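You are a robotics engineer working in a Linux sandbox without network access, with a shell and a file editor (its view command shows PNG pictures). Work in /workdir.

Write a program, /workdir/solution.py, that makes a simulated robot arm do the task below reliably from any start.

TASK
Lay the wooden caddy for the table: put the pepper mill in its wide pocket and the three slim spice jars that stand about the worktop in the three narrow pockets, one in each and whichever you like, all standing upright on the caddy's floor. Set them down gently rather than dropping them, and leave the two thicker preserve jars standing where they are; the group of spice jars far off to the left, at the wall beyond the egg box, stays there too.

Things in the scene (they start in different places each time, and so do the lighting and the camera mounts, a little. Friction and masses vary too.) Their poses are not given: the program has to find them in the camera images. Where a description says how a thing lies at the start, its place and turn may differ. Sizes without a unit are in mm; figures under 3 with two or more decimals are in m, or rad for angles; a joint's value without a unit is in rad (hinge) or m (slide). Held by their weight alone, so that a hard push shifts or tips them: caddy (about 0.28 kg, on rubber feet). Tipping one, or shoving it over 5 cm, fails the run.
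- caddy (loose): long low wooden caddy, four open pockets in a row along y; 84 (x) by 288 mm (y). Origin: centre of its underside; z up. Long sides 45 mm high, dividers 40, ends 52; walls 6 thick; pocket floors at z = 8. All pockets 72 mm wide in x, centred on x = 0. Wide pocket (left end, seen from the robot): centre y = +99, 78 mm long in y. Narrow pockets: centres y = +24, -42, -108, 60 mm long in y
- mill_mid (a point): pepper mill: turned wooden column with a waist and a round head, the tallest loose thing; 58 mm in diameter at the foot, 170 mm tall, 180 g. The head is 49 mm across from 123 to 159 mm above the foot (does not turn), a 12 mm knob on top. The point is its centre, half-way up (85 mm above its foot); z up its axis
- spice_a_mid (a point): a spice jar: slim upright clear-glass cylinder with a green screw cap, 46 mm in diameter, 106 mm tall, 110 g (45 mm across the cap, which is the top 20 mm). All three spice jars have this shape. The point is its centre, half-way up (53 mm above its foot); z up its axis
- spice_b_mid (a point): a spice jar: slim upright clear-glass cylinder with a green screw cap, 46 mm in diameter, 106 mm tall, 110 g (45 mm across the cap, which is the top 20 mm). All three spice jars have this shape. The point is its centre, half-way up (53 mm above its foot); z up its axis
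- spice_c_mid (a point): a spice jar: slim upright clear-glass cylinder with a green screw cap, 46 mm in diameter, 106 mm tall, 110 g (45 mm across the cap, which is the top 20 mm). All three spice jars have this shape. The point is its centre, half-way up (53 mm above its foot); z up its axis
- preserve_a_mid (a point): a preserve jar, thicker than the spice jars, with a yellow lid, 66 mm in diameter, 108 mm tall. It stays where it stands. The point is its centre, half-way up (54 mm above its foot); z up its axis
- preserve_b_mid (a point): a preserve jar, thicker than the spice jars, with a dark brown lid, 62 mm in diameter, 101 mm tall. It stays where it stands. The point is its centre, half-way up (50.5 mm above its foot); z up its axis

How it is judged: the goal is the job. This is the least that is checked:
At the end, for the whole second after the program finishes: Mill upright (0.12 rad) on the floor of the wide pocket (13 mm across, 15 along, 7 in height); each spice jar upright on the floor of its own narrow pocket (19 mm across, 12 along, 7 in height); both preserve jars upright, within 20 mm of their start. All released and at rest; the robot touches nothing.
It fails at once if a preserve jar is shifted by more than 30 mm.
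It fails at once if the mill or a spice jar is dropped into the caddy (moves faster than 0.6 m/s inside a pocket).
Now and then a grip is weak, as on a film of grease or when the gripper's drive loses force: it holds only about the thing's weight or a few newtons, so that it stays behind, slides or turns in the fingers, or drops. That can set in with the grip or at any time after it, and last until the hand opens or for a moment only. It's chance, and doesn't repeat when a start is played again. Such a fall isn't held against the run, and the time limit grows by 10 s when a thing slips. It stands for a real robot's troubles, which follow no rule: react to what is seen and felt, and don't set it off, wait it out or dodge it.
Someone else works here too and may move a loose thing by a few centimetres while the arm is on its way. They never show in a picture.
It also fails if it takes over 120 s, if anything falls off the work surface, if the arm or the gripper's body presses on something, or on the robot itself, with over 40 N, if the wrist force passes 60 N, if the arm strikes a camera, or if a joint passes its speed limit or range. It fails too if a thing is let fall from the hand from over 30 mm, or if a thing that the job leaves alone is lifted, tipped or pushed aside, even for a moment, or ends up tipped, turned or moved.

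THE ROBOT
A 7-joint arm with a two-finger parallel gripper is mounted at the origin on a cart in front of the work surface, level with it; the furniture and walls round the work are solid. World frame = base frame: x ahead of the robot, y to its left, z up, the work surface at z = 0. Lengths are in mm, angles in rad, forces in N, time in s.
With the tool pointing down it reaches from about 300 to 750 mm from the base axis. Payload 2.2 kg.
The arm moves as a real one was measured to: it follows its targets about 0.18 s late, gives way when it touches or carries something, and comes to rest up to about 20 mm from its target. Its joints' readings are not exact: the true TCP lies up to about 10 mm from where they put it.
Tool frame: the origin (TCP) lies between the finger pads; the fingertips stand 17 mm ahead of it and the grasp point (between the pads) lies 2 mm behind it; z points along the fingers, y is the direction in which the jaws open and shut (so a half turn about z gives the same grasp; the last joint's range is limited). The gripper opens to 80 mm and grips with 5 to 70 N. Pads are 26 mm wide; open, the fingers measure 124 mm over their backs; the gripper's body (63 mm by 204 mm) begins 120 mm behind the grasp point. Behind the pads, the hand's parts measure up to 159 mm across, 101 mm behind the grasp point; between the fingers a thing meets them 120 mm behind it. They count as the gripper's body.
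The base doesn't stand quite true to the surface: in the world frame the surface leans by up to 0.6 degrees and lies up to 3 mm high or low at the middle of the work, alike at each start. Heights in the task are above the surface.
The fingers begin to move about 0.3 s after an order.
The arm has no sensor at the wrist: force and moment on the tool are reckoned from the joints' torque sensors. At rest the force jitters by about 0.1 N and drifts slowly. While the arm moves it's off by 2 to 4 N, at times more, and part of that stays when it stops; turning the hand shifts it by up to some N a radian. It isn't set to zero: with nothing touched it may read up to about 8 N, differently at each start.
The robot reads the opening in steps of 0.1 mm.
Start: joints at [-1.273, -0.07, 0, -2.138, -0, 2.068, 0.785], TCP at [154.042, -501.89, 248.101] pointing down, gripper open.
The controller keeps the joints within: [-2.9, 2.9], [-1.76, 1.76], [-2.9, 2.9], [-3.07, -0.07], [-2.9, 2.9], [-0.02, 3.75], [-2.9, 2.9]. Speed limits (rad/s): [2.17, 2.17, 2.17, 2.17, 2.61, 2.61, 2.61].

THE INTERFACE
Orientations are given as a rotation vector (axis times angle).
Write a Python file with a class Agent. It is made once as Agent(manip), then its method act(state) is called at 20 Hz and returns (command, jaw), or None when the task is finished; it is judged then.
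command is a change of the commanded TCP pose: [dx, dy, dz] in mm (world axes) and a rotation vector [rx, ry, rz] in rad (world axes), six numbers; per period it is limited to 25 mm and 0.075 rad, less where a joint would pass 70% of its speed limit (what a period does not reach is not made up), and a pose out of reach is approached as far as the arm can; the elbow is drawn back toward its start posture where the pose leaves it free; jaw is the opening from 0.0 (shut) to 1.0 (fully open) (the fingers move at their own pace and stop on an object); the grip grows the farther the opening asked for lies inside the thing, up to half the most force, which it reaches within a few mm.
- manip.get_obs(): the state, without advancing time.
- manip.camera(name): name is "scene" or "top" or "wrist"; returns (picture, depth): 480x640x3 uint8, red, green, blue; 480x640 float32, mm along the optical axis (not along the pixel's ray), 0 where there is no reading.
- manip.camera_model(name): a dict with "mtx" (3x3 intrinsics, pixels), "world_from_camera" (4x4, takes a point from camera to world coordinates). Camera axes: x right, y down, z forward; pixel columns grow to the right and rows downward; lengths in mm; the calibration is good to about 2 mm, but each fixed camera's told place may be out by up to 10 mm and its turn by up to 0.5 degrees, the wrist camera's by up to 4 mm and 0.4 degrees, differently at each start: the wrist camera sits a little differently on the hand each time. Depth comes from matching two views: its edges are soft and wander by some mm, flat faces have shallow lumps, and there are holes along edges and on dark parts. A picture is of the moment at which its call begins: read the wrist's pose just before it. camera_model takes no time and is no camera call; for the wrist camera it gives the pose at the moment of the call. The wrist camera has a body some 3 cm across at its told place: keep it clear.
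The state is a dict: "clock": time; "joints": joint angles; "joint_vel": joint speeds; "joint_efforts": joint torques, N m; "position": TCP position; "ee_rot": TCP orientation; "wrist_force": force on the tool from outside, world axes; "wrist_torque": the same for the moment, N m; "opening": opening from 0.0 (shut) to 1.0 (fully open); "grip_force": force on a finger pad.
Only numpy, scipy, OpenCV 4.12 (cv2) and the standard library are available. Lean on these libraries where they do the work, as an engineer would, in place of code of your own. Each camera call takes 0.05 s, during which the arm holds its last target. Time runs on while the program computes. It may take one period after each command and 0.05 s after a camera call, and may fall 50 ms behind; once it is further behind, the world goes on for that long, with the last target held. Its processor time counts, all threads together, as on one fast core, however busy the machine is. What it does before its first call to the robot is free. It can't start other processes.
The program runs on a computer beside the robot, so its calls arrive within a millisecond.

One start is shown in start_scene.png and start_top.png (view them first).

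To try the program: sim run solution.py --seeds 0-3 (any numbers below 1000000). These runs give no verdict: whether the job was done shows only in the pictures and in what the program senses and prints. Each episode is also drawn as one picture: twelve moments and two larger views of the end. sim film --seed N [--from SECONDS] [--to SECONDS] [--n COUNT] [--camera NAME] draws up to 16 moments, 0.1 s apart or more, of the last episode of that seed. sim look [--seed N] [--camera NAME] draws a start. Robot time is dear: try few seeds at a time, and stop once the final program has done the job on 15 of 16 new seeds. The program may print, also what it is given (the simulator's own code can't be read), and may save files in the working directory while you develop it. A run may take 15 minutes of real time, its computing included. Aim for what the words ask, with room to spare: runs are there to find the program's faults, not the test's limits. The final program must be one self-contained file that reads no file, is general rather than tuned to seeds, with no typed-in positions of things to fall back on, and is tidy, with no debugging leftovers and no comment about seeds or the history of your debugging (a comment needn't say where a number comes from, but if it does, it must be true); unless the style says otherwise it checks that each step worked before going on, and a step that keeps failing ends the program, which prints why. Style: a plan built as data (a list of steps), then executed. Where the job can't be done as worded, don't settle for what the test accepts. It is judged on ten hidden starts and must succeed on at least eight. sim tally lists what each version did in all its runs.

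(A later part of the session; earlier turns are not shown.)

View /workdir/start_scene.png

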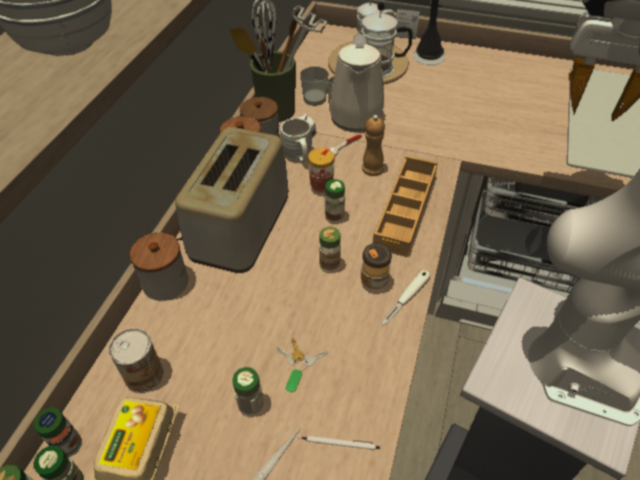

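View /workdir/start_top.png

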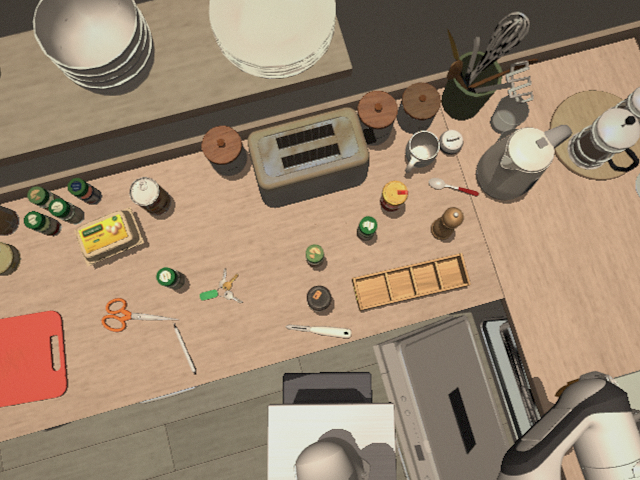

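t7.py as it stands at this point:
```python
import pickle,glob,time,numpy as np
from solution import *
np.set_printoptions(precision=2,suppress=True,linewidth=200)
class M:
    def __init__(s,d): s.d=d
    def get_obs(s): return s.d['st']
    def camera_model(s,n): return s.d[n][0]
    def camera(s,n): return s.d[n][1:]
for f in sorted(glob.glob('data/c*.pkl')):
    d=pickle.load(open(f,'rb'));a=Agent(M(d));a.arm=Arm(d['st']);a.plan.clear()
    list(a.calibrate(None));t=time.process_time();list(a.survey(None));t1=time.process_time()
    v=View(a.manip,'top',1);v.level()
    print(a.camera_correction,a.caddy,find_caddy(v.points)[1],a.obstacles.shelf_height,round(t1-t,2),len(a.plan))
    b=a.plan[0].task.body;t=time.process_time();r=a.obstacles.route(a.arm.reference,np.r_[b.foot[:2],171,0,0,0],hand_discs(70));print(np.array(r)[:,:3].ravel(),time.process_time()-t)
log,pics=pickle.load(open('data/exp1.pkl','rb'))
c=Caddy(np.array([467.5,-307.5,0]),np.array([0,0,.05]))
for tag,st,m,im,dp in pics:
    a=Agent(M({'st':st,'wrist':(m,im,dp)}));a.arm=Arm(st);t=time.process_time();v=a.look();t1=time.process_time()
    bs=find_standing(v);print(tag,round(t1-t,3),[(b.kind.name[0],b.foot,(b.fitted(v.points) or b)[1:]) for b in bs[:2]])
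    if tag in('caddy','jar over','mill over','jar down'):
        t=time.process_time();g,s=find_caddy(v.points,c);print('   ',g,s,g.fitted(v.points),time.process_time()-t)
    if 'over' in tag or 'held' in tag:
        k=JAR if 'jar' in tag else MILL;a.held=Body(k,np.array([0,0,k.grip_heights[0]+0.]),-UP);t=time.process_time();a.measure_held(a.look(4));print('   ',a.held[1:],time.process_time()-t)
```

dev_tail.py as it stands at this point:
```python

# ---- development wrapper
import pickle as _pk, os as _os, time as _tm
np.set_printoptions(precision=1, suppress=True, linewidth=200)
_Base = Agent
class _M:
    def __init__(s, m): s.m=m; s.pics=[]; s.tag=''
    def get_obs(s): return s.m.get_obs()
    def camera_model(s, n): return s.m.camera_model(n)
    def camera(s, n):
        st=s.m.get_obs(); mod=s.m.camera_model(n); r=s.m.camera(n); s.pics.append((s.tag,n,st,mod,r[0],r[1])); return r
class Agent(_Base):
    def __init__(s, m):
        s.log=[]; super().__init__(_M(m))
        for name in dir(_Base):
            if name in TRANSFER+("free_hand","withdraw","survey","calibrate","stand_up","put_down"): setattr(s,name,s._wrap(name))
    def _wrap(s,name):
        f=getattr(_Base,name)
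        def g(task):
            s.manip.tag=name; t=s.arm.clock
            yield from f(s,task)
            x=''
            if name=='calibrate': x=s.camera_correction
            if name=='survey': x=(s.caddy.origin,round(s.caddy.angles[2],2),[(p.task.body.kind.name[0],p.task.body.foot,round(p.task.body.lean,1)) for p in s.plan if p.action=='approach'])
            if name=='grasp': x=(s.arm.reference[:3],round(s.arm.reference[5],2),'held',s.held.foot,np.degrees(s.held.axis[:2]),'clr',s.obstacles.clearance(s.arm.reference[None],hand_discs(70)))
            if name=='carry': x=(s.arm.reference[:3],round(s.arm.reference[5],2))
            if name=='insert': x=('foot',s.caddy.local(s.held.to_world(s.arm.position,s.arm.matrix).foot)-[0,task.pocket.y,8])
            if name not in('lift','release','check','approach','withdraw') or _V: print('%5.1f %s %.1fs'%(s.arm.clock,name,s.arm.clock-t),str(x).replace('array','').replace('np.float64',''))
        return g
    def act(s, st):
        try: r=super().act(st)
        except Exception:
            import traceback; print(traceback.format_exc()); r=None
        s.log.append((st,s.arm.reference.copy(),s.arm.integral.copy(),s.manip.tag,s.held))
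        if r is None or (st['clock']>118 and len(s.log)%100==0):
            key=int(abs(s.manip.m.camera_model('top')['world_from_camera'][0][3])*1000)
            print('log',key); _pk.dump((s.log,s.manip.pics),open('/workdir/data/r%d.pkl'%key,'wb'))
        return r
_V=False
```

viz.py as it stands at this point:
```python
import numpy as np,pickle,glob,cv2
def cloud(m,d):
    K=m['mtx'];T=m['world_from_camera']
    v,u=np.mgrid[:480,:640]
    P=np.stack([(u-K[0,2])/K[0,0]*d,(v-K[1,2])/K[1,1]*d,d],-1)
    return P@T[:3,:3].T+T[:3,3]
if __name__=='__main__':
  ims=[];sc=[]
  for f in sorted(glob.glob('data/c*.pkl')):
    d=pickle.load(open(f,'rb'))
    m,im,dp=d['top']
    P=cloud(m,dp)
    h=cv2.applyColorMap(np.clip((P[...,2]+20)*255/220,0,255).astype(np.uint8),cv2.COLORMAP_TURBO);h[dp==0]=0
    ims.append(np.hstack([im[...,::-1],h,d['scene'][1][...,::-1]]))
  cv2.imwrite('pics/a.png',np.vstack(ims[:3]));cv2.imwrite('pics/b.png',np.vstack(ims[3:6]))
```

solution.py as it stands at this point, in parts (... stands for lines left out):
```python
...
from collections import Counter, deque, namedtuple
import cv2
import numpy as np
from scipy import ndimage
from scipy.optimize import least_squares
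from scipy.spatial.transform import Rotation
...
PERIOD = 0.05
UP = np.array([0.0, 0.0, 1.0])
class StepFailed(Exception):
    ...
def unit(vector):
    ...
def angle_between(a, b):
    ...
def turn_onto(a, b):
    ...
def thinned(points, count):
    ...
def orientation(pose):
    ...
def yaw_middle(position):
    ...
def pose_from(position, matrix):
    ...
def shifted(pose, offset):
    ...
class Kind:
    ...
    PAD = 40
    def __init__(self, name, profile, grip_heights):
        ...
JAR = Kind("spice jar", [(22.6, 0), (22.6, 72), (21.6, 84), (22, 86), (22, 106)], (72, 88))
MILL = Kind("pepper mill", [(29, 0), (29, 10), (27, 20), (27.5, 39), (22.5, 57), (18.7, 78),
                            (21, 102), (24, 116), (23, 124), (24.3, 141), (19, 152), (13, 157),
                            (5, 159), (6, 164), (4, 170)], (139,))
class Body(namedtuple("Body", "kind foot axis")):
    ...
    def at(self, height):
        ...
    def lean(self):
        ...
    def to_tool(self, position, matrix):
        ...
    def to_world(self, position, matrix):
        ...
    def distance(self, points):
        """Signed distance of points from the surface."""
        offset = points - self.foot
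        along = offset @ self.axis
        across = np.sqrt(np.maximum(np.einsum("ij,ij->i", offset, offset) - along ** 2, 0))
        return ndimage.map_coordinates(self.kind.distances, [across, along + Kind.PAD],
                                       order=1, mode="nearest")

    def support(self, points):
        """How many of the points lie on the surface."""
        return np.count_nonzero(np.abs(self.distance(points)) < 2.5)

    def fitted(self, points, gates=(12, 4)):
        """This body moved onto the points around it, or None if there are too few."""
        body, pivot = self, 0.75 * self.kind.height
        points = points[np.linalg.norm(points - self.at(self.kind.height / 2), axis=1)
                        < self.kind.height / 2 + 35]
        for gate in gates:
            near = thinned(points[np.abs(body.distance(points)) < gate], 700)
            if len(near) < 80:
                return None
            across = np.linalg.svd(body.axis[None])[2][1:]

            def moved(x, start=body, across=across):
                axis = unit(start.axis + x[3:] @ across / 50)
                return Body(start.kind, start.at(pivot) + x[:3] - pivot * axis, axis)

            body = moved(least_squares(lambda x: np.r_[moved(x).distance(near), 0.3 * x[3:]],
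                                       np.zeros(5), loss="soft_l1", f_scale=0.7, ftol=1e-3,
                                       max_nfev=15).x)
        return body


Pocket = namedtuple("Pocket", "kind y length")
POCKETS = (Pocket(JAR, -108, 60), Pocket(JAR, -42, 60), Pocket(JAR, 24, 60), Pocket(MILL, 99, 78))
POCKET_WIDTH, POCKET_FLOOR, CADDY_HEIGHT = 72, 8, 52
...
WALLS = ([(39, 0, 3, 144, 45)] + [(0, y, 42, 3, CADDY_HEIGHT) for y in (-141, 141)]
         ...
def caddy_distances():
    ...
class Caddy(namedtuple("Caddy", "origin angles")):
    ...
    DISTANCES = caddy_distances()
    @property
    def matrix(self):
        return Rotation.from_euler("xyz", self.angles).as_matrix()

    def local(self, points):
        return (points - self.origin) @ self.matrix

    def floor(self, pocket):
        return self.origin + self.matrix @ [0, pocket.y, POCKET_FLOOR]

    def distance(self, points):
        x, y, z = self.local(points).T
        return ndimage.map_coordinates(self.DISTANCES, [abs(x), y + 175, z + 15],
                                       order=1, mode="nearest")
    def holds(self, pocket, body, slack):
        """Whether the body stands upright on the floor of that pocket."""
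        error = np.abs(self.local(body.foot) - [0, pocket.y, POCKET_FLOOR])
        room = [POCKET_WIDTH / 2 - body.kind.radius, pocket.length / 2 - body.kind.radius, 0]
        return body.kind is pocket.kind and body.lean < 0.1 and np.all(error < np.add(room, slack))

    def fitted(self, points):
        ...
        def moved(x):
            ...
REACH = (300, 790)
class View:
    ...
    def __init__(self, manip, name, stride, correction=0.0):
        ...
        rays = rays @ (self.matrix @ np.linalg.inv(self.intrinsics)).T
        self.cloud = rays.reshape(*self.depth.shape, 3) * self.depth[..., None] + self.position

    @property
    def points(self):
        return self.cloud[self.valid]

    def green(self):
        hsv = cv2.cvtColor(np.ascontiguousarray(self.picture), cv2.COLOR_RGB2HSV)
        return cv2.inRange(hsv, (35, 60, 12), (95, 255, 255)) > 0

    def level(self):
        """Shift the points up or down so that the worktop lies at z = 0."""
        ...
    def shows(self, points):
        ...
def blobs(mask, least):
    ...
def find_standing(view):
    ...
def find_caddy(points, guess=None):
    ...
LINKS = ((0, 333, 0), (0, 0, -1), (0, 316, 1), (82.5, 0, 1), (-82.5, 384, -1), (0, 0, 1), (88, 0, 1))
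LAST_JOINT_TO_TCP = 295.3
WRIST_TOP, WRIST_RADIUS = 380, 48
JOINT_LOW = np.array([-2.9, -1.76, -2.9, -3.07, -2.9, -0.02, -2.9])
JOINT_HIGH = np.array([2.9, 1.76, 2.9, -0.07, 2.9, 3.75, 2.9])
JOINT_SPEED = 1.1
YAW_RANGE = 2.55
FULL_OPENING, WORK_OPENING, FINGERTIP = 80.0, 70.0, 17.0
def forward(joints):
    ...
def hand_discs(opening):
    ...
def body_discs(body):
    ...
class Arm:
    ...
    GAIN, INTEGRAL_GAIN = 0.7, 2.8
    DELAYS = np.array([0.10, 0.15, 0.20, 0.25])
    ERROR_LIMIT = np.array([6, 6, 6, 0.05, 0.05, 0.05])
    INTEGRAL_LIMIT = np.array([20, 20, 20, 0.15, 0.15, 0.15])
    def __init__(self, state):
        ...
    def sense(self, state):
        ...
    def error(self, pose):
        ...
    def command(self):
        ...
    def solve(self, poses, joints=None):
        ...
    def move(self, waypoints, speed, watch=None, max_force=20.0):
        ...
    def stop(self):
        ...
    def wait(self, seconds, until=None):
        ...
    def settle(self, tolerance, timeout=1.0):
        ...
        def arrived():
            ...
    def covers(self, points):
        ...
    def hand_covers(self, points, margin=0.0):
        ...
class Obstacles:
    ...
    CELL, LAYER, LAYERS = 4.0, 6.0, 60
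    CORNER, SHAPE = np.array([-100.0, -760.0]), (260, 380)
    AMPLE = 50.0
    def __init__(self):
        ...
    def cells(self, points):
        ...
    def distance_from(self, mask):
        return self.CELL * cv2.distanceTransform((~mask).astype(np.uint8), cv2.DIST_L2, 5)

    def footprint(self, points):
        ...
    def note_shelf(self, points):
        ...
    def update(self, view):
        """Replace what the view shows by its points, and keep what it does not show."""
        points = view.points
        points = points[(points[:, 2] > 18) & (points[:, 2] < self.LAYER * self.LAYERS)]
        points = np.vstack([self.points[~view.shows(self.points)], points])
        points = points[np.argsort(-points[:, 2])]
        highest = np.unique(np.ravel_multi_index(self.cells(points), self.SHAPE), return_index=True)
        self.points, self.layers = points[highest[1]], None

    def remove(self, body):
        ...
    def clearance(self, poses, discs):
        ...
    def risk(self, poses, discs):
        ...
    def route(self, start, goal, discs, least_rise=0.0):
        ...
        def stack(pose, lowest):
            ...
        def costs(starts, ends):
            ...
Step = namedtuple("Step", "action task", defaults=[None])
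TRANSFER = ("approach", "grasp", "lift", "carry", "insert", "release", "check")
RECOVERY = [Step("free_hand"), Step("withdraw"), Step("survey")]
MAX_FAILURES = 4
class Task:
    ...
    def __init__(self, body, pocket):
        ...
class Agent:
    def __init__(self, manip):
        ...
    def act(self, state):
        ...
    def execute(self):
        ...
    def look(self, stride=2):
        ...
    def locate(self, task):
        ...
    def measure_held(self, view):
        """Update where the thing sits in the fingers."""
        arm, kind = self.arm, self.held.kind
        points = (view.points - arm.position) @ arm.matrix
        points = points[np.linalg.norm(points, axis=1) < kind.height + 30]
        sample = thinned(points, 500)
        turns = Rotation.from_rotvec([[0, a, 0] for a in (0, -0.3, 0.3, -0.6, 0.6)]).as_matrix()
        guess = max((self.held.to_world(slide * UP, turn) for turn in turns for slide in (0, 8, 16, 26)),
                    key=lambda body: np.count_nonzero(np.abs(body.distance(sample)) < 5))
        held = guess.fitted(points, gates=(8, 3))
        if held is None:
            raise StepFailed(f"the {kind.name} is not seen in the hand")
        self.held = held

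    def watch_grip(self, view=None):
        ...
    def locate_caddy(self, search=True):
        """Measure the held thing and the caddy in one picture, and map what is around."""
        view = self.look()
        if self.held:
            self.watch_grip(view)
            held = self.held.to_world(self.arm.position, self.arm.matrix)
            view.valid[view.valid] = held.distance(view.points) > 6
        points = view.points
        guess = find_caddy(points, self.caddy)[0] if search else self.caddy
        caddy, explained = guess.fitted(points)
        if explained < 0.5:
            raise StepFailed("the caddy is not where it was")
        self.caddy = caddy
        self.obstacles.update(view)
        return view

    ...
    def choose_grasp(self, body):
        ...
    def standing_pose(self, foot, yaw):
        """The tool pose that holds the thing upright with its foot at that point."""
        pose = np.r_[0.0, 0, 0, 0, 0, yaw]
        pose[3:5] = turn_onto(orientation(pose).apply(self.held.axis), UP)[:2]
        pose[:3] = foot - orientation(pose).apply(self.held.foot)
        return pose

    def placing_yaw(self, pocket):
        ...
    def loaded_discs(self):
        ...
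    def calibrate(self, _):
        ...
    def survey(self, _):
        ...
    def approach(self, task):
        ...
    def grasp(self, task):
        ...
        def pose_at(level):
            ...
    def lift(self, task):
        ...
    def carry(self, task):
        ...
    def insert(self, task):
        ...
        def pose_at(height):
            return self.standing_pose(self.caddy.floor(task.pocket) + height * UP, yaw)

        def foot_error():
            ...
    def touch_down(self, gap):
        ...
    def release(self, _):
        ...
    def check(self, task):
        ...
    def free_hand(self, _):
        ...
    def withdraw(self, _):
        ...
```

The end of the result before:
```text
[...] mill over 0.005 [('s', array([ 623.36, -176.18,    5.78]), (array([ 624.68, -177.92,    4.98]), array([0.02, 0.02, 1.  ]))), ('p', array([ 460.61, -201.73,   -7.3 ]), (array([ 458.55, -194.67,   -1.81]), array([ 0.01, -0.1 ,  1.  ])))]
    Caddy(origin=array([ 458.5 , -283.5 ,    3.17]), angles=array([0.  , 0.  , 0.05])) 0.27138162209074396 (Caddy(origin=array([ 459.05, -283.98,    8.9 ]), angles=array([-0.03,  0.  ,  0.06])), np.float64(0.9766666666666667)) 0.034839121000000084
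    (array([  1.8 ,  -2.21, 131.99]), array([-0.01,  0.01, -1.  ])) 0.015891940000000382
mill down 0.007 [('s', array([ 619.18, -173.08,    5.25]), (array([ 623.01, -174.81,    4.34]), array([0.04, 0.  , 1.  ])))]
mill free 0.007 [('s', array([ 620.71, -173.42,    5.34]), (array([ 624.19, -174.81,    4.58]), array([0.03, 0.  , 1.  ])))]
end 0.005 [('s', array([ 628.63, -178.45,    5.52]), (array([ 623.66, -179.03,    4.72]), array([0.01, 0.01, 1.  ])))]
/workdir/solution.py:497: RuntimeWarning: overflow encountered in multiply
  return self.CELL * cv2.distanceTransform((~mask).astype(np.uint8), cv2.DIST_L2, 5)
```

```bash
cd /workdir; python3 - <<'E'
import re
s=open('solution.py').read()
s=s.replace("""            near = thinned(points[np.abs(body.distance(points)) < gate], 700)
""","""            above_foot = (points - body.foot) @ body.axis > 14
            near = thinned(points[above_foot & (np.abs(body.distance(points)) < gate)], 700)
""")
s=s.replace("""np.zeros(5), loss="soft_l1", f_scale=0.7, ftol=1e-3,""","""np.zeros(5), loss="cauchy", f_scale=gate / 4, ftol=1e-3,""")
s=s.replace("""        return self.CELL * cv2.distanceTransform((~mask).astype(np.uint8), cv2.DIST_L2, 5)""","""        cells = cv2.distanceTransform((~mask).astype(np.uint8), cv2.DIST_L2, 5)
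        return self.CELL * np.minimum(cells, 1000)""")
s=s.replace("""    def floor(self, pocket):
        return self.origin + self.matrix @ [0, pocket.y, POCKET_FLOOR]""","""    def floor(self, pocket, above=0.0):
        return self.origin + self.matrix @ [0, pocket.y, POCKET_FLOOR + above]""")
s=s.replace("self.caddy.floor(task.pocket) + height * UP","self.caddy.floor(task.pocket, height)")
open('solution.py','w').write(s)
E
cat > t8.py <<'E'
exec(open('t7.py').read().split('for f in')[0])
log,pics=pickle.load(open('data/exp1.pkl','rb'))
np.set_printoptions(precision=3,suppress=True,linewidth=200)
for tag,st,m,im,dp in pics:
    a=Agent(M({'st':st,'wrist':(m,im,dp)}));a.arm=Arm(st);v=a.look();p=v.points;p=thinned(p[abs(p[:,2]-4)<12],3000);c=p[:,:2].mean(0)
    x=least_squares(lambda k:(p[:,:2]-c)@k[:2]+k[2]-p[:,2],[0,0,4],loss='cauchy').x
    o=''
    k=JAR if 'jar' in tag else MILL
    if tag.split()[-1] in('held','lifted','over','down'):
        for stv in(2,4):
            a.held=Body(k,np.array([0,0,k.grip_heights[0]+0.]),-UP);a.measure_held(a.look(stv));o+=str((a.held.foot.round(1),a.held.axis[:2]))
    elif 'low' in tag or 'around' in tag or 'high' in tag:
        b=Body(k,np.array([537,-23,5.] if k is JAR else [612,-66,5.]),UP).fitted(v.points);o=(b.at(k.grip_heights[0]).round(1),b.axis[:2])
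    print(tag,'normal',-x[:2],'z %.1f'%x[2],str(o).replace('array',''))
E
OMP_NUM_THREADS=1 python3 t8.py
```

```text
caddy normal [0.007 0.034] z 6.0 
jar high normal [-0.006  0.026] z 4.7 (([538.5, -30.9,  76.6]), ([-0.021,  0.011]))
jar low normal [-0.007  0.021] z 5.2 (([539.2, -26.2,  77.1]), ([-0.013,  0.022]))
jar low2 normal [-0.007  0.021] z 5.2 (([539.5, -26.2,  77.3]), ([-0.015,  0.017]))
jar around normal [-0.008  0.017] z 5.5 (([539. , -24.1,  77.3]), ([-0.016,  0.018]))
jar held normal [-0.007  0.017] z 5.3 (([10.7,  0.4, 74. ]), ([-0.018, -0.004]))(([10.7,  0.3, 74. ]), ([-0.018, -0.004]))
jar lifted normal [-0.008  0.023] z 5.4 (([10.7,  0.3, 74. ]), ([-0.017, -0.001]))(([10.7,  0.2, 74. ]), ([-0.017, -0.001]))
jar over normal [0.008 0.032] z 7.3 (([11.1, -0.1, 74. ]), ([-0.019, -0.001]))(([11.2, -0.3, 74.1]), ([-0.021,  0.003]))
jar down normal [0.009 0.032] z 7.0 (([10.9,  0.3, 73.9]), ([-0.017, -0.002]))(([10.9, -0.1, 73.9]), ([-0.018,  0.002]))
jar free normal [0.007 0.032] z 8.2 
mill high normal [-0.007  0.025] z 5.4 (([611.7, -67.4, 144.8]), ([-0.015,  0.01 ]))
mill low normal [-0.007  0.024] z 5.8 (([611.5, -66.1, 145.1]), ([-0.018,  0.003]))
mill low2 normal [-0.007  0.024] z 5.9 (([611.8, -66.4, 145.3]), ([-0.016, -0.003]))
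mill around normal [-0.008  0.021] z 6.1 (([611.4, -64.2, 145. ]), ([-0.017,  0.   ]))
mill held normal [-0.007  0.021] z 6.3 (([  2.3,  -2.3, 132. ]), ([-0.017,  0.016]))(([ 33.2,  -0.6, 127.9]), ([-0.244,  0.003]))
mill lifted normal [-0.007  0.025] z 6.5 (([  1.9,  -2.1, 132. ]), ([-0.014,  0.014]))(([  1.9,  -2.5, 131.9]), ([-0.014,  0.017]))
mill over normal [0.001 0.033] z 4.9 (([  1.9,  -2.5, 131.9]), ([-0.013,  0.016]))(([  2.1,  -2.1, 131.9]), ([-0.015,  0.013]))
mill down normal [0.001 0.033] z 5.0 (([  2.3,  -2.5, 131.9]), ([-0.016,  0.017]))(([  2.2,  -2.4, 131.9]), ([-0.016,  0.016]))
mill free normal [0.001 0.032] z 5.5 
end normal [0.002 0.035] z 5.5
```

```bash
cd /workdir; python3 - <<'E'
s=open('solution.py').read()
def rep(a,b):
    global s
    assert a in s,a
    s=s.replace(a,b)
rep('''    def support(self, points):
        """How many of the points lie on the surface."""
        return np.count_nonzero(np.abs(self.distance(points)) < 2.5)
''','''    def near(self, points, gate):
        """The points within the gate of the surface, without those of what it may stand on."""
        return points[((points - self.foot) @ self.axis > 14) & (abs(self.distance(points)) < gate)]
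''')
rep("""            above_foot = (points - body.foot) @ body.axis > 14
            near = thinned(points[above_foot & (np.abs(body.distance(points)) < gate)], 700)
""","""            near = thinned(body.near(points, gate), 700)
""")
rep("""        held = guess.fitted(points, gates=(8, 3))
        if held is None:
            raise StepFailed(f"the {kind.name} is not seen in the hand")
        self.held = held
""","""        fits = [fit for fit in (self.held.fitted(points, (8, 3)), guess.fitted(points, (8, 3))) if fit]
        if not fits:
            raise StepFailed(f"the {kind.name} is not seen in the hand")
        self.held = max(fits, key=lambda body: len(body.near(points, 1.5)))
""")
rep("key=lambda body: np.count_nonzero(np.abs(body.distance(sample)) < 5))","key=lambda body: len(body.near(sample, 5)))")
rep("""        return body.kind is pocket.kind and body.lean < 0.1 and np.all(error < np.add(room, slack))""",
"""        return (body.kind is pocket.kind and angle_between(body.axis, self.matrix[:, 2]) < 0.1
                and np.all(error < np.add(room, slack)))""")
rep("apply(self.held.axis), UP)[:2]","apply(self.held.axis), self.caddy.matrix[:, 2])[:2]")
open('solution.py','w').write(s)
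E
cat > go.sh <<'E'
cd /workdir; cat solution.py dev_tail.py > dev.py; sim run dev.py --seeds $1
E
bash go.sh 2-3
```

```text
seed 2: stopped at 79.09 s: the program stopped with an error, or used up its computing time (79.09 s, 1.69 s of it while the program computed)
  peaks (forces smoothed over 0.04 s; joint_speed as a share of its limit): {'wrist_N': 5.29, 'joint_speed': 0.56}; upsets: ['caddy was moved 19 mm at 13.0 s']
  printed:
    Traceback (most recent call last):
      File "/workdir/dev.py", line 980, in act
        print('log',key); _pk.dump((s.log,s.manip.pics),open('/workdir/data/r%d.pkl'%key,'wb'))
                          ~~~~~~~~^^^^^^^^^^^^^^^^^^^^^^^^^^^^^^^^^^^^^^^^^^^^^^^^^^^^^^^^^^^^^
    OSError: [Errno 27] File too large
      0.1 calibrate 0.1s [ 1.6 -0.3 -0. ]
      0.4 survey 0.3s (([475. , 246. ,  -1.3]), (-0.16), [('s', ([598.3, -80.5,   3.1]), (0.0)), ('s', ([ 478.3, -125.5,    0.3]), (0.0)), ('s', ([ 605.5, -174.4,    0.2]), (0.0)), ('p', ([ 594.8, -369.7,    0.3]), (0.0))])
      9.5 grasp 6.6s (([598.6, -85.6,  75.7]), (1.24), 'held', ([-1.9,  1. , 70. ]), ([ 0.8, -0.5]), 'clr', ([0.]))
     15.3 carry 5.1s (([472.5, 124.4, 268.1]), (1.17))
     21.0 insert 5.7s ('foot', ([ 0.2,  0.8, -0.1]))
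     29.5 grasp 3.8s (([ 478.6, -131.2,   75.8]), (0.68), 'held', ([ 0.8,  1.7, 70.7]), ([ 0.2, -1.1]), 'clr', ([4.]))
     33.8 carry 3.6s (([482.2, 187.7, 307.5]), (1.41))
     39.8 insert 5.9s ('foot', ([-0.1,  0.8,  0.1]))
     47.2 grasp 3.2s (([ 602.8, -180.6,   76. ]), (0.91), 'held', ([ 1.2,  0.9, 70.7]), ([ 0.3, -0.5]), 'clr', ([30.6]))
     51.1 carry 3.1s (([493.2, 253. , 227.5]), (1.42))
     55.1 insert 4.0s ('foot', ([-0.3,  0.4,  0. ]))
     64.0 grasp 4.0s (([ 593.1, -382.6,  145.5]), (2.03), 'held', ([ -1.5,   1.2, 138.2]), ([ 1. , -0.5]), 'clr', ([17.]))
     69.5 carry 4.8s (([506.2, 329. , 335.5]), (1.41))
     75.0 insert 5.5s ('foot', ([-1.3, -0.7,  0.9]))
     79.1 survey 0.3s (([490.5, 232.4,  -1. ]), (-0.16), [])
    79.1 s: the mill and the three jars stand in their pockets.
    log 336475
seed 3: stopped at 63.27 s: the program stopped with an error, or used up its computing time (63.27 s, 1.42 s of it while the program computed)
  peaks (forces smoothed over 0.04 s; joint_speed as a share of its limit): {'wrist_N': 5.32, 'joint_speed': 0.52}; upsets: ['caddy was moved 25 mm at 1.3 s']
  printed:
    Traceback (most recent call last):
      File "/workdir/dev.py", line 980, in act
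        print('log',key); _pk.dump((s.log,s.manip.pics),open('/workdir/data/r%d.pkl'%key,'wb'))
                          ~~~~~~~~^^^^^^^^^^^^^^^^^^^^^^^^^^^^^^^^^^^^^^^^^^^^^^^^^^^^^^^^^^^^^
    OSError: [Errno 27] File too large
      0.1 calibrate 0.1s [-1.1  0.  -0. ]
      0.4 survey 0.3s (([ 466. , -306. ,   -1.3]), (0.05), [('s', ([ 613.1, -348.5,    2. ]), (0.0)), ('s', ([ 622.3, -181.6,   -2. ]), (0.0)), ('s', ([529.5, -29.5,   0.5]), (0.0)), ('p', ([604.1, -69.1,   1.3]), (0.0))])
      7.3 grasp 4.8s (([ 622.2, -347.2,   80.5]), (1.32), 'held', ([ 0.3,  0.7, 70.9]), ([ 1.3, -0.7]), 'clr', ([0.]))
     11.2 carry 3.1s (([ 458.5, -392. ,  173.5]), (1.63))
     14.3 insert 3.1s ('foot', ([0.3, 0.1, 0.4]))
     21.7 grasp 4.0s (([ 627.9, -176.1,   78.6]), (1.11), 'held', ([ 1.3,  0.6, 69.6]), ([ 0.6, -0.5]), 'clr', ([24.]))
     24.5 carry 2.1s (([ 456.4, -325. ,  231. ]), (1.38))
     29.0 insert 4.5s ('foot', ([ 0.8, -0.1,  0.5]))
     36.6 grasp 4.0s (([539.9, -24.5,  77. ]), (2.38), 'held', ([-0.7,  0.3, 70.1]), ([ 0.9, -0.4]), 'clr', ([12.1]))
     40.2 carry 2.8s (([ 455.2, -256.9,  231. ]), (1.63))
     45.5 insert 5.3s ('foot', ([ 0.8, -0.3,  0.2]))
     53.0 grasp 3.4s (([611.2, -67.8, 145.3]), (0.97), 'held', ([  3.8,   0. , 136.9]), ([-1.2, -0.1]), 'clr', ([48.3]))
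     55.9 carry 2.1s (([ 454.1, -179.8,  276.6]), (1.63))
     59.7 insert 3.8s ('foot', ([ 0.7, -0.6,  1. ]))
     63.3 survey 0.3s (([ 451.4, -281.9,   -2.6]), (0.06), [])
    63.3 s: the mill and the three jars stand in their pockets.
    log 351221
seed 2 drawn, picture: /workdir/pics/film_10_2.png
seed 3 drawn, picture: /workdir/pics/film_10_3.png
2 run
```

```bash
cd /workdir; rm data/r*; python3 - <<'E'
s=open('dev_tail.py').read()
s=s.replace("print('log',key); _pk.dump((s.log,s.manip.pics),open('/workdir/data/r%d.pkl'%key,'wb'))","""print('log',key); d='/workdir/data/r%d'%key; _os.makedirs(d,exist_ok=True)
            for f in _os.listdir(d): _os.remove(d+'/'+f)
            _pk.dump([x[:4]+(x[4] and (x[4].foot,x[4].axis),) for x in s.log],open(d+'/log.pkl','wb')); _pk.dump(s.maps,open(d+'/maps.pkl','wb'))
            for i,p in enumerate(s.manip.pics): _pk.dump(p[:4]+(cv2.imencode('.jpg',p[4])[1],(p[5]*20).astype(np.uint16)),open(d+'/p%03d.pkl'%i,'wb'))""")
s=s.replace("s.log=[];","s.log=[]; s.maps=[];")
s=s.replace("            x=''\n","            x=''; s.maps.append((name,s.arm.clock,s.arm.reference.copy(),np.float32(s.obstacles.points)))\n")
s=s.replace("or (st['clock']>118 and len(s.log)%100==0):","or st['clock']>117+10*any(x[3]=='free_hand' for x in s.log[::5]):\n            r=None")
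open('dev_tail.py','w').write(s)
E
cat > t9.py <<'E'
exec(open('t7.py').read().split('for f in')[0])
log,pics=pickle.load(open('data/exp1.pkl','rb'))
ims=[]
for tag,st,m,im,dp in pics:
  if tag in('jar low2','jar around','jar over','mill over'):
    a=Agent(M({'st':st,'wrist':(m,im,dp)}));a.arm=Arm(st);v=a.look()
    if 'over' in tag:
        k=JAR if 'jar' in tag else MILL;a.held=Body(k,np.array([0,0,k.grip_heights[0]+0.]),-UP);a.measure_held(v);v.valid[v.valid]=a.held.to_world(a.arm.position,a.arm.matrix).distance(v.points)>6
    else:
        b=Body(JAR,np.array([537,-23,5.]),UP).fitted(v.points);v.valid[v.valid]=b.distance(v.points)>10
    h=cv2.applyColorMap(np.clip((v.cloud[...,2]+20)*255/260,0,255).astype(np.uint8),cv2.COLORMAP_TURBO);h[~v.valid]=0
    ims.append(cv2.resize(h,None,fx=2,fy=2,interpolation=0))
cv2.imwrite('pics/a.png',np.vstack([np.hstack(ims[:2]),np.hstack(ims[2:])]))
E
python3 t9.py
```

View /workdir/pics/a.png

View /workdir/pics/film_10_2.png

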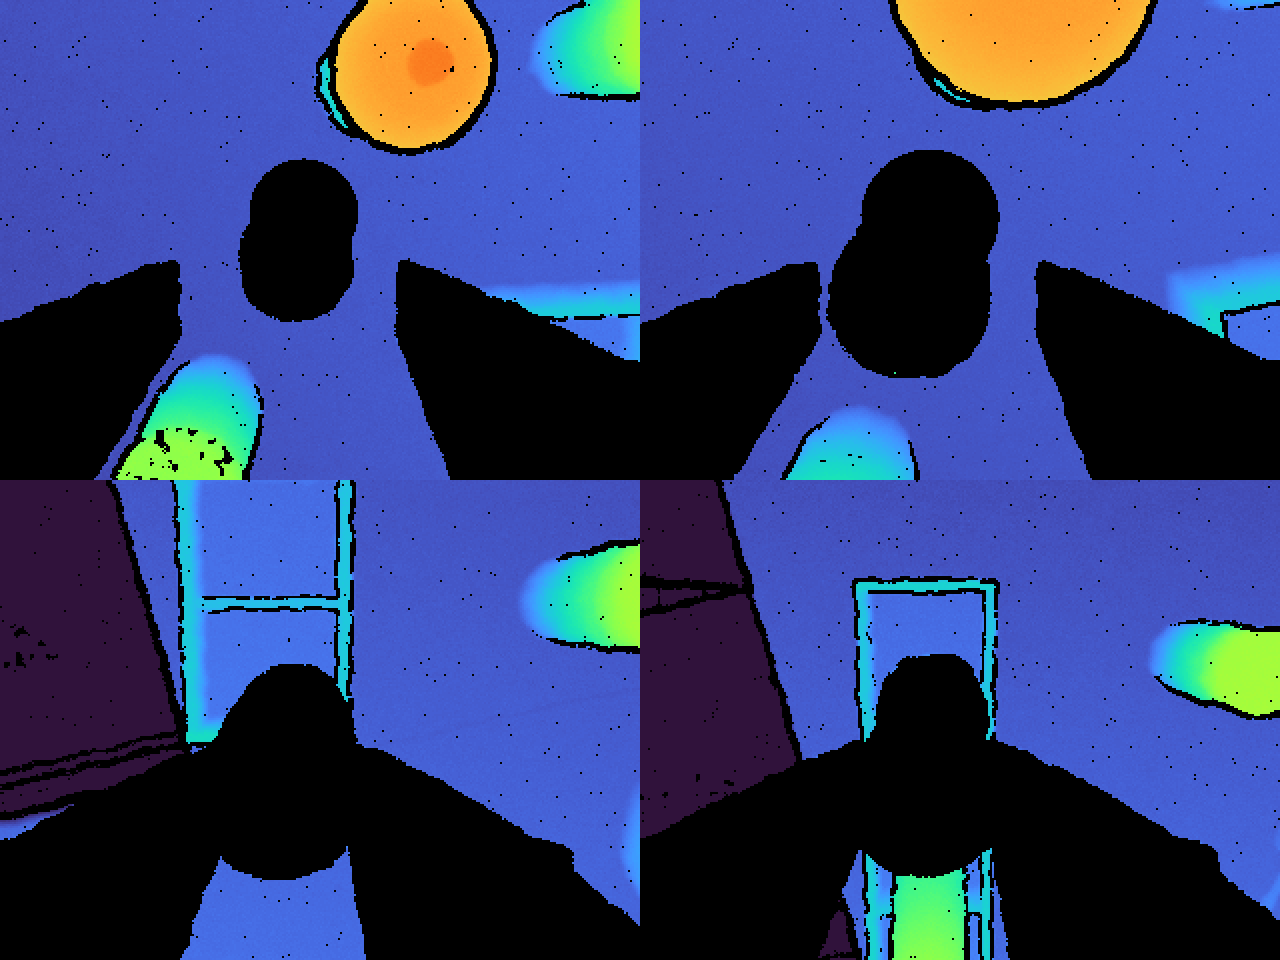

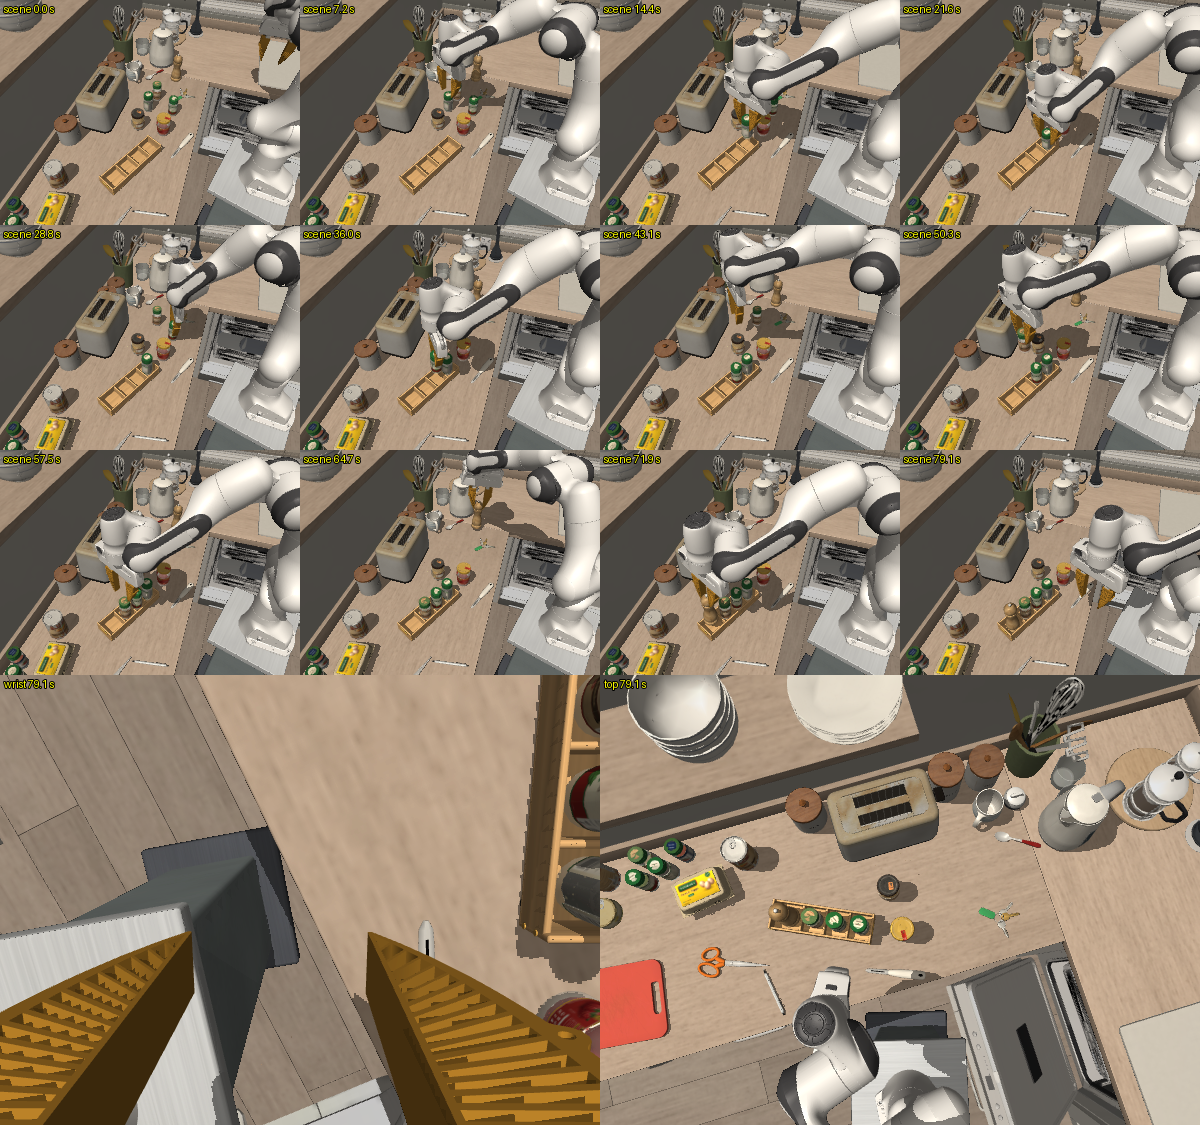

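```bash
cd /workdir; python3 - <<'E'
s=open('solution.py').read()
def rep(a,b):
    global s
    assert a in s,a
    s=s.replace(a,b)
rep('''        points = view.points
        points = points[(points[:, 2] > 18) & (points[:, 2] < self.LAYER * self.LAYERS)]
''','''        points = view.solid_points(18, self.LAYER * self.LAYERS)
''')
rep('''    def green(self):''','''    def solid_points(self, low, high):
        """The points between two heights, without stray ones that fill too little of their voxel."""
        mask = self.valid & (self.cloud[..., 2] > low) & (self.cloud[..., 2] < high)
        points, size = self.cloud[mask], 8.0
        voxels = np.floor(points / size).astype(np.int64) @ [1, 1 << 16, 1 << 32]
        _, voxel, counts = np.unique(voxels, return_inverse=True, return_counts=True)
        full = (size * self.intrinsics[0, 0] / self.depth[mask]) ** 2
        return points[counts[voxel] > np.maximum(0.1 * full, 2)]

    def green(self):''')
open('solution.py','w').write(s)
E
bash go.sh 4-9
```

```text
seed 4: ran (80.57 s, 1.92 s of it while the program computed)
  peaks (forces smoothed over 0.04 s; joint_speed as a share of its limit): {'wrist_N': 5.97, 'joint_speed': 0.63}
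  printed:
      0.1 calibrate 0.1s [-2.2  0.1 -0. ]
      0.4 survey 0.3s (([469. , 198. ,  -1.4]), (-0.21), [('s', ([477.4, -15.9,   1.3]), (0.0)), ('s', ([603.5, -36.8,   3.8]), (0.0)), ('s', ([ 567.8, -160.8,    0.4]), (0.0)), ('p', ([ 549.7, -298. ,    1.5]), (0.0))])
      7.1 grasp 4.2s (([494.1, -19.9,  73.2]), (-1.21), 'held', ([-1.3, -0.3, 69.5]), ([-1.1,  0.3]), 'clr', ([45.7]))
    7.2 s: lift failed: the grip on the spice jar has gone weak
     10.4 free_hand 3.2s 
     12.1 survey 0.3s (([469. , 198. ,  -1.6]), (-0.21), [('s', ([476. , -19.6,   2.3]), (0.0)), ('s', ([604.8, -36.8,   2.5]), (0.0)), ('s', ([ 565.9, -160.5,   -1.9]), (0.0)), ('p', ([ 547.6, -299.6,    1.5]), (0.0))])
     16.8 grasp 3.6s (([492.1, -24.2,  73.3]), (-1.21), 'held', ([-0.1, -0.4, 70. ]), ([-1.2,  0.3]), 'clr', ([48.9]))
     21.1 carry 3.6s (([446.9,  93.9, 143.4]), (1.36))
     24.4 insert 3.2s ('foot', ([ 1.1,  1.3, -0.5]))
     30.9 grasp 3.4s (([619. , -40.5,  89.4]), (1.02), 'held', ([-2.6,  1.2, 86.3]), ([ 1.6, -0.9]), 'clr', ([24.7]))
     33.9 carry 2.1s (([471.1, 151.6, 241.5]), (1.41))
     37.8 insert 3.9s ('foot', ([ 0.5,  0.6, -0.2]))
     49.2 grasp 4.8s (([ 584.2, -165.7,   74.3]), (-0.25), 'held', ([ 0.7,  2.1, 70.7]), ([-1.1, -1.6]), 'clr', ([21.8]))
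     53.3 carry 3.3s (([483. , 216.9, 225.5]), (1.41))
     57.7 insert 4.4s ('foot', ([ 0.4,  1. , -0.1]))
     65.4 grasp 3.4s (([ 560.7, -309.9,  142.7]), (0.28), 'held', ([  2.2,  -0.2, 136. ]), ([-0.4,  0. ]), 'clr', ([50.]))
     70.2 carry 4.0s (([495.6, 290.8, 290.9]), (1.41))
     75.3 insert 5.1s ('foot', ([-0.9, -0.8,  0.3]))
     79.1 survey 0.3s (([467.9, 197.4,  -1.2]), (-0.21), [])
    79.1 s: the mill and the three jars stand in their pockets.
    log 349457
seed 5: ran (74.21 s, 2.06 s of it while the program computed)
  peaks (forces smoothed over 0.04 s; joint_speed as a share of its limit): {'wrist_N': 11.67, 'joint_speed': 0.65}
  printed:
      0.1 calibrate 0.1s [-3.9 -0.8 -0. ]
      0.5 survey 0.4s (([ 451. , -219. ,   -1.3]), (-0.1), [('s', ([479.7,  28.6,   0.6]), (0.0)), ('s', ([545.8,  63.7,   1.4]), (0.0)), ('s', ([595.8, 297.5,   2.5]), (0.0)), ('p', ([ 588.5, -141.1,    0.6]), (0.0))])
      6.7 grasp 3.6s (([486.9,  28. ,  73.8]), (0.39), 'held', ([ 2.3,  0. , 69.4]), ([-1. , -0.1]), 'clr', ([45.]))
     10.4 carry 3.0s (([ 439.6, -327.5,  143.2]), (1.47))
     14.1 insert 3.8s ('foot', ([ 0.7, -0.7,  0.2]))
     22.3 grasp 4.2s (([555.9,  66.1,  73.7]), (0.9), 'held', ([ 1.6,  0.8, 69.6]), ([ 0.5, -0.7]), 'clr', ([47.1]))
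     25.4 carry 2.4s (([ 451.1, -269.3,  227.8]), (1.5))
     29.7 insert 4.3s ('foot', ([ 1.4,  0.5, -0.2]))
     37.9 grasp 3.7s (([604.9, 301.5,  73.6]), (0.94), 'held', ([ 0.2,  1.5, 70.3]), ([-0.2, -0.9]), 'clr', ([49.9]))
     42.0 carry 3.4s (([ 457.6, -202.4,  227.9]), (1.5))
     45.6 insert 3.6s ('foot', ([1. , 0.5, 0.1]))
     52.2 grasp 3.5s (([ 599.2, -145.6,  142.4]), (1.89), 'held', ([ -0.7,   2.5, 136.3]), ([ 1.2, -1.1]), 'clr', ([46.5]))
    53.0 s: lift failed: the pepper mill is slipping in the hand
     55.6 free_hand 2.6s 
     57.7 survey 0.3s (([ 449.8, -220.8,   -2.9]), (-0.12), [('p', ([ 581.2, -144.9,    2.4]), (0.0))])
     62.7 grasp 3.5s (([ 592.1, -148.1,  142.4]), (1.89), 'held', ([ -1.4,   3.2, 136.9]), ([ 1.6, -1.4]), 'clr', ([43.4]))
     65.2 carry 1.7s (([ 461.8, -124.9,  289.1]), (1.45))
     69.3 insert 4.0s ('foot', ([ 0.6, -0.9,  0.7]))
     72.7 survey 0.4s (([ 451.3, -220.4,   -2.7]), (-0.08), [])
    72.7 s: the mill and the three jars stand in their pockets.
    log 325335
seed 6: ran (67.59 s, 1.79 s of it while the program computed)
  peaks (forces smoothed over 0.04 s; joint_speed as a share of its limit): {'wrist_N': 5.42, 'joint_speed': 0.58}
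  printed:
      0.1 calibrate 0.1s [-0.8 -1.  -0. ]
      0.4 survey 0.3s (([490. , 216. ,  -1.2]), (-0.05), [('s', ([507.5, -38.8,   1.2]), (0.0)), ('s', ([626.1, -71.8,   2.3]), (0.0)), ('s', ([ 593.1, -325.9,    1.9]), (0.0)), ('p', ([ 611.4, -191.1,    1.6]), (0.0))])
      7.0 grasp 4.1s (([515.3, -35.4,  78.7]), (-1.39), 'held', ([ 0.1,  0.4, 69.4]), ([-1.6, -0.1]), 'clr', ([37.7]))
     11.6 carry 3.9s (([484.3, 110. , 163.1]), (1.52))
     15.1 insert 3.5s ('foot', ([0.9, 0.1, 0.1]))
     22.2 grasp 3.5s (([630.4, -72.1,  78.9]), (0.52), 'held', ([ 1. ,  1.3, 70. ]), ([ 0.3, -0.9]), 'clr', ([34.6]))
     25.6 carry 2.6s (([493.1, 176.4, 230.3]), (1.54))
     30.2 insert 4.6s ('foot', ([0.4, 1. , 0.1]))
     37.8 grasp 3.4s (([ 596. , -326.6,   81. ]), (1.54), 'held', ([-0.6, -0.2, 68.8]), ([1.9, 0.3]), 'clr', ([50.]))
     42.2 carry 3.6s (([497.4, 242.3, 228.9]), (1.54))
     46.5 insert 4.3s ('foot', ([0.8, 0.8, 0.2]))
     53.9 grasp 3.4s (([ 619.8, -192.7,  147.3]), (1.54), 'held', ([ -4.6,   1.1, 136. ]), ([ 3. , -0.5]), 'clr', ([50.]))
     58.0 carry 3.3s (([499.7, 318.5, 296. ]), (1.54))
     62.2 insert 4.3s ('foot', ([ 0.3, -0.3,  0.9]))
     66.1 survey 0.3s (([490.5, 217.6,  -0.6]), (-0.03), [])
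    66.1 s: the mill and the three jars stand in their pockets.
    log 331371
seed 7: ran (84.29 s, 2.34 s of it while the program computed)
  peaks (forces smoothed over 0.04 s; joint_speed as a share of its limit): {'wrist_N': 4.67, 'joint_speed': 0.63}
  printed:
      0.1 calibrate 0.1s [-0.9  1.4 -0. ]
      0.4 survey 0.3s (([ 484. , -279. ,   -1.5]), (-0.1), [('s', ([ 626.9, -316.4,    0.9]), (0.0)), ('s', ([520.5,  -1.6,   0.8]), (0.0)), ('s', ([524.7, 341.1,   1.4]), (0.0)), ('p', ([577.6, -92.9,  -0.3]), (0.0))])
      6.2 grasp 3.5s (([ 626.9, -320.6,   79.4]), (-1.48), 'held', ([ 1.2,  0.7, 69.1]), ([-1.6, -0.3]), 'clr', ([48.9]))
     10.6 carry 3.7s (([ 472.4, -385.6,  162.7]), (1.47))
     14.8 insert 4.1s ('foot', ([ 1.3, -0.2,  0.3]))
     22.7 grasp 4.1s (([527.5,  -1. ,  76.1]), (2.58), 'held', ([-0.2,  0.5, 69.5]), ([ 1. , -0.2]), 'clr', ([46.6]))
    22.8 s: lift failed: the grip on the spice jar has gone weak
     26.0 free_hand 3.2s 
     27.8 survey 0.3s (([ 486.1, -277.4,   -2.5]), (-0.09), [('s', ([519. ,   0.7,   0.9]), (0.0)), ('s', ([525.5, 343.6,   0.8]), (0.0)), ('p', ([579. , -94.3,   1.9]), (0.0))])
     32.5 grasp 3.3s (([526.3,  -0.6,  76.1]), (2.73), 'held', ([ 1.1, -0. , 69.2]), ([1.2, 0.2]), 'clr', ([49.5]))
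     36.2 carry 3.0s (([ 481.7, -321.5,  201.7]), (1.48))
     40.6 insert 4.4s ('foot', ([0.3, 0.1, 0.3]))
     48.8 grasp 3.5s (([532.5, 342.6,  75.6]), (1.47), 'held', ([ 1.4,  1.4, 68.9]), ([ 0.5, -0.8]), 'clr', ([50.]))
     53.1 carry 3.5s (([ 485.3, -258.7,  228.5]), (1.48))
     56.7 insert 3.6s ('foot', ([0.9, 1.1, 0.4]))
     63.2 grasp 3.5s (([ 582. , -102. ,  144.4]), (1.47), 'held', ([ -1.4,   3.3, 136.6]), ([ 1.6, -1.4]), 'clr', ([50.]))
    63.3 s: lift failed: the grip on the pepper mill has gone weak
     66.3 free_hand 3.0s 
     68.3 survey 0.2s (([ 486.6, -276.9,   -2.7]), (-0.09), [('p', ([576.9, -95.7,   0.8]), (0.0))])
     73.4 grasp 3.5s (([ 581.5, -102.1,  144.3]), (1.47), 'held', ([ -1.7,   3.8, 136.7]), ([ 1.4, -1.6]), 'clr', ([50.]))
     75.7 carry 1.6s (([ 495.5, -180. ,  289.2]), (1.48))
     79.1 insert 3.4s ('foot', ([ 0. , -0.6,  1. ]))
     82.7 survey 0.2s (([ 486. , -276.9,   -2.7]), (-0.1), [])
    82.7 s: the mill and the three jars stand in their pockets.
    log 346780
seed 8: ran (73.49 s, 1.79 s of it while the program computed)
  peaks (forces smoothed over 0.04 s; joint_speed as a share of its limit): {'wrist_N': 5.37, 'joint_speed': 0.56}; upsets: ['caddy was moved 16 mm at 10.9 s']
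  printed:
      0.1 calibrate 0.1s [-0.4  1.5 -0. ]
      0.5 survey 0.3s (([502. , 243. ,  -1.4]), (0.1), [('s', ([537.5, -44.4,   2.9]), (0.0)), ('s', ([ 498.6, -171.4,    2.2]), (0.0)), ('s', ([ 613.3, -335.9,    2.4]), (0.0)), ('p', ([ 625.8, -250.5,   -1. ]), (0.0))])
      6.7 grasp 3.8s (([544.1, -41.4,  77.2]), (-0.8), 'held', ([ 0.9,  0.8, 69.2]), ([-1.6, -0.3]), 'clr', ([49.8]))
     12.3 carry 4.8s (([531.6, 151.9, 149.1]), (1.97))
     15.4 insert 3.1s ('foot', ([ 0.7, -0. , -0.1]))
     23.0 grasp 3.6s (([ 506. , -170.7,   77.6]), (0.45), 'held', ([ 1.5,  1.8, 69.6]), ([-0.2, -1.4]), 'clr', ([50.]))
     26.5 carry 2.8s (([522.2, 215.8, 228.3]), (1.72))
     31.8 insert 5.2s ('foot', ([-0.2,  1. , -0.2]))
     39.6 grasp 3.6s (([ 622. , -334. ,   79.5]), (1.64), 'held', ([-0.5,  0.6, 68.8]), ([ 1. , -0.5]), 'clr', ([38.8]))
     44.9 carry 4.5s (([513.5, 282.7, 207.2]), (1.72))
     50.5 insert 5.5s ('foot', ([ 0.8,  0.9, -0.2]))
     58.3 grasp 3.4s (([ 635.9, -253.6,  145.8]), (2.35), 'held', ([ -5.4,   0.1, 136.1]), ([ 3.1, -0. ]), 'clr', ([50.]))
     63.1 carry 4.1s (([502.1, 357.6, 294.5]), (1.71))
     68.1 insert 4.9s ('foot', ([-0.8, -0.4,  0.2]))
     72.0 survey 0.3s (([511.3, 256. ,  -0.2]), (0.14), [])
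    72.0 s: the mill and the three jars stand in their pockets.
    log 324091
seed 9: ran (64.03 s, 1.83 s of it while the program computed)
  peaks (forces smoothed over 0.04 s; joint_speed as a share of its limit): {'wrist_N': 5.97, 'joint_speed': 0.6}; upsets: ['caddy was moved 22 mm at 2.4 s']
  printed:
      0.1 calibrate 0.1s [-1.2 -1.3 -0. ]
      0.5 survey 0.4s (([ 451. , -180. ,   -1.3]), (0.1), [('s', ([613.1, -63. ,   0.9]), (0.0)), ('s', ([462.7,  28. ,  -1.9]), (0.0)), ('s', ([524.4, 362. ,  -0. ]), (0.0)), ('p', ([ 577.9, -354.3,   -1.8]), (0.0))])
      7.1 grasp 3.3s (([610.2, -70.5,  93.5]), (1.28), 'held', ([ 0.6,  0.8, 86.6]), ([ 0.8, -0.3]), 'clr', ([32.2]))
     11.3 carry 3.4s (([ 441.1, -311.8,  169. ]), (1.72))
     14.3 insert 3.0s ('foot', ([ 0.3, -0.4,  0.2]))
     21.3 grasp 3.6s (([461.2,  23.1,  76.4]), (1.71), 'held', ([ 1.7,  2.1, 70.6]), ([ 0.4, -1.2]), 'clr', ([45.8]))
     24.3 carry 2.2s (([ 431.3, -247. ,  231.3]), (1.71))
     29.6 insert 5.3s ('foot', ([ 1.1, -0.6,  0.1]))
     37.4 grasp 3.4s (([520.4, 360.8,  75.9]), (1.71), 'held', ([ 1.1,  1.1, 70.6]), ([-0.3, -0.7]), 'clr', ([50.]))
     41.5 carry 3.3s (([ 423.6, -179.3,  230.8]), (1.46))
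     46.0 insert 4.5s ('foot', ([-0. , -0.1, -0.1]))
     52.6 grasp 3.1s (([ 574.2, -365.9,  147.1]), (1.71), 'held', ([ -6. ,   0.8, 137. ]), ([ 3. , -0.3]), 'clr', ([50.]))
     55.8 carry 2.5s (([ 415.2, -103. ,  296.6]), (1.72))
     59.4 insert 3.6s ('foot', ([ 0.6, -0.2,  0.9]))
     62.5 survey 0.3s (([ 434.4, -193.3,   -2.7]), (0.09), [])
    62.5 s: the mill and the three jars stand in their pockets.
    log 325468
seed 4 drawn, picture: /workdir/pics/film_16_4.png
seed 5 drawn, picture: /workdir/pics/film_16_5.png
seed 6 drawn, picture: /workdir/pics/film_16_6.png
seed 7 drawn, picture: /workdir/pics/film_16_7.png
seed 8 drawn, picture: /workdir/pics/film_16_8.png
seed 9 drawn, picture: /workdir/pics/film_16_9.png
6 run
```

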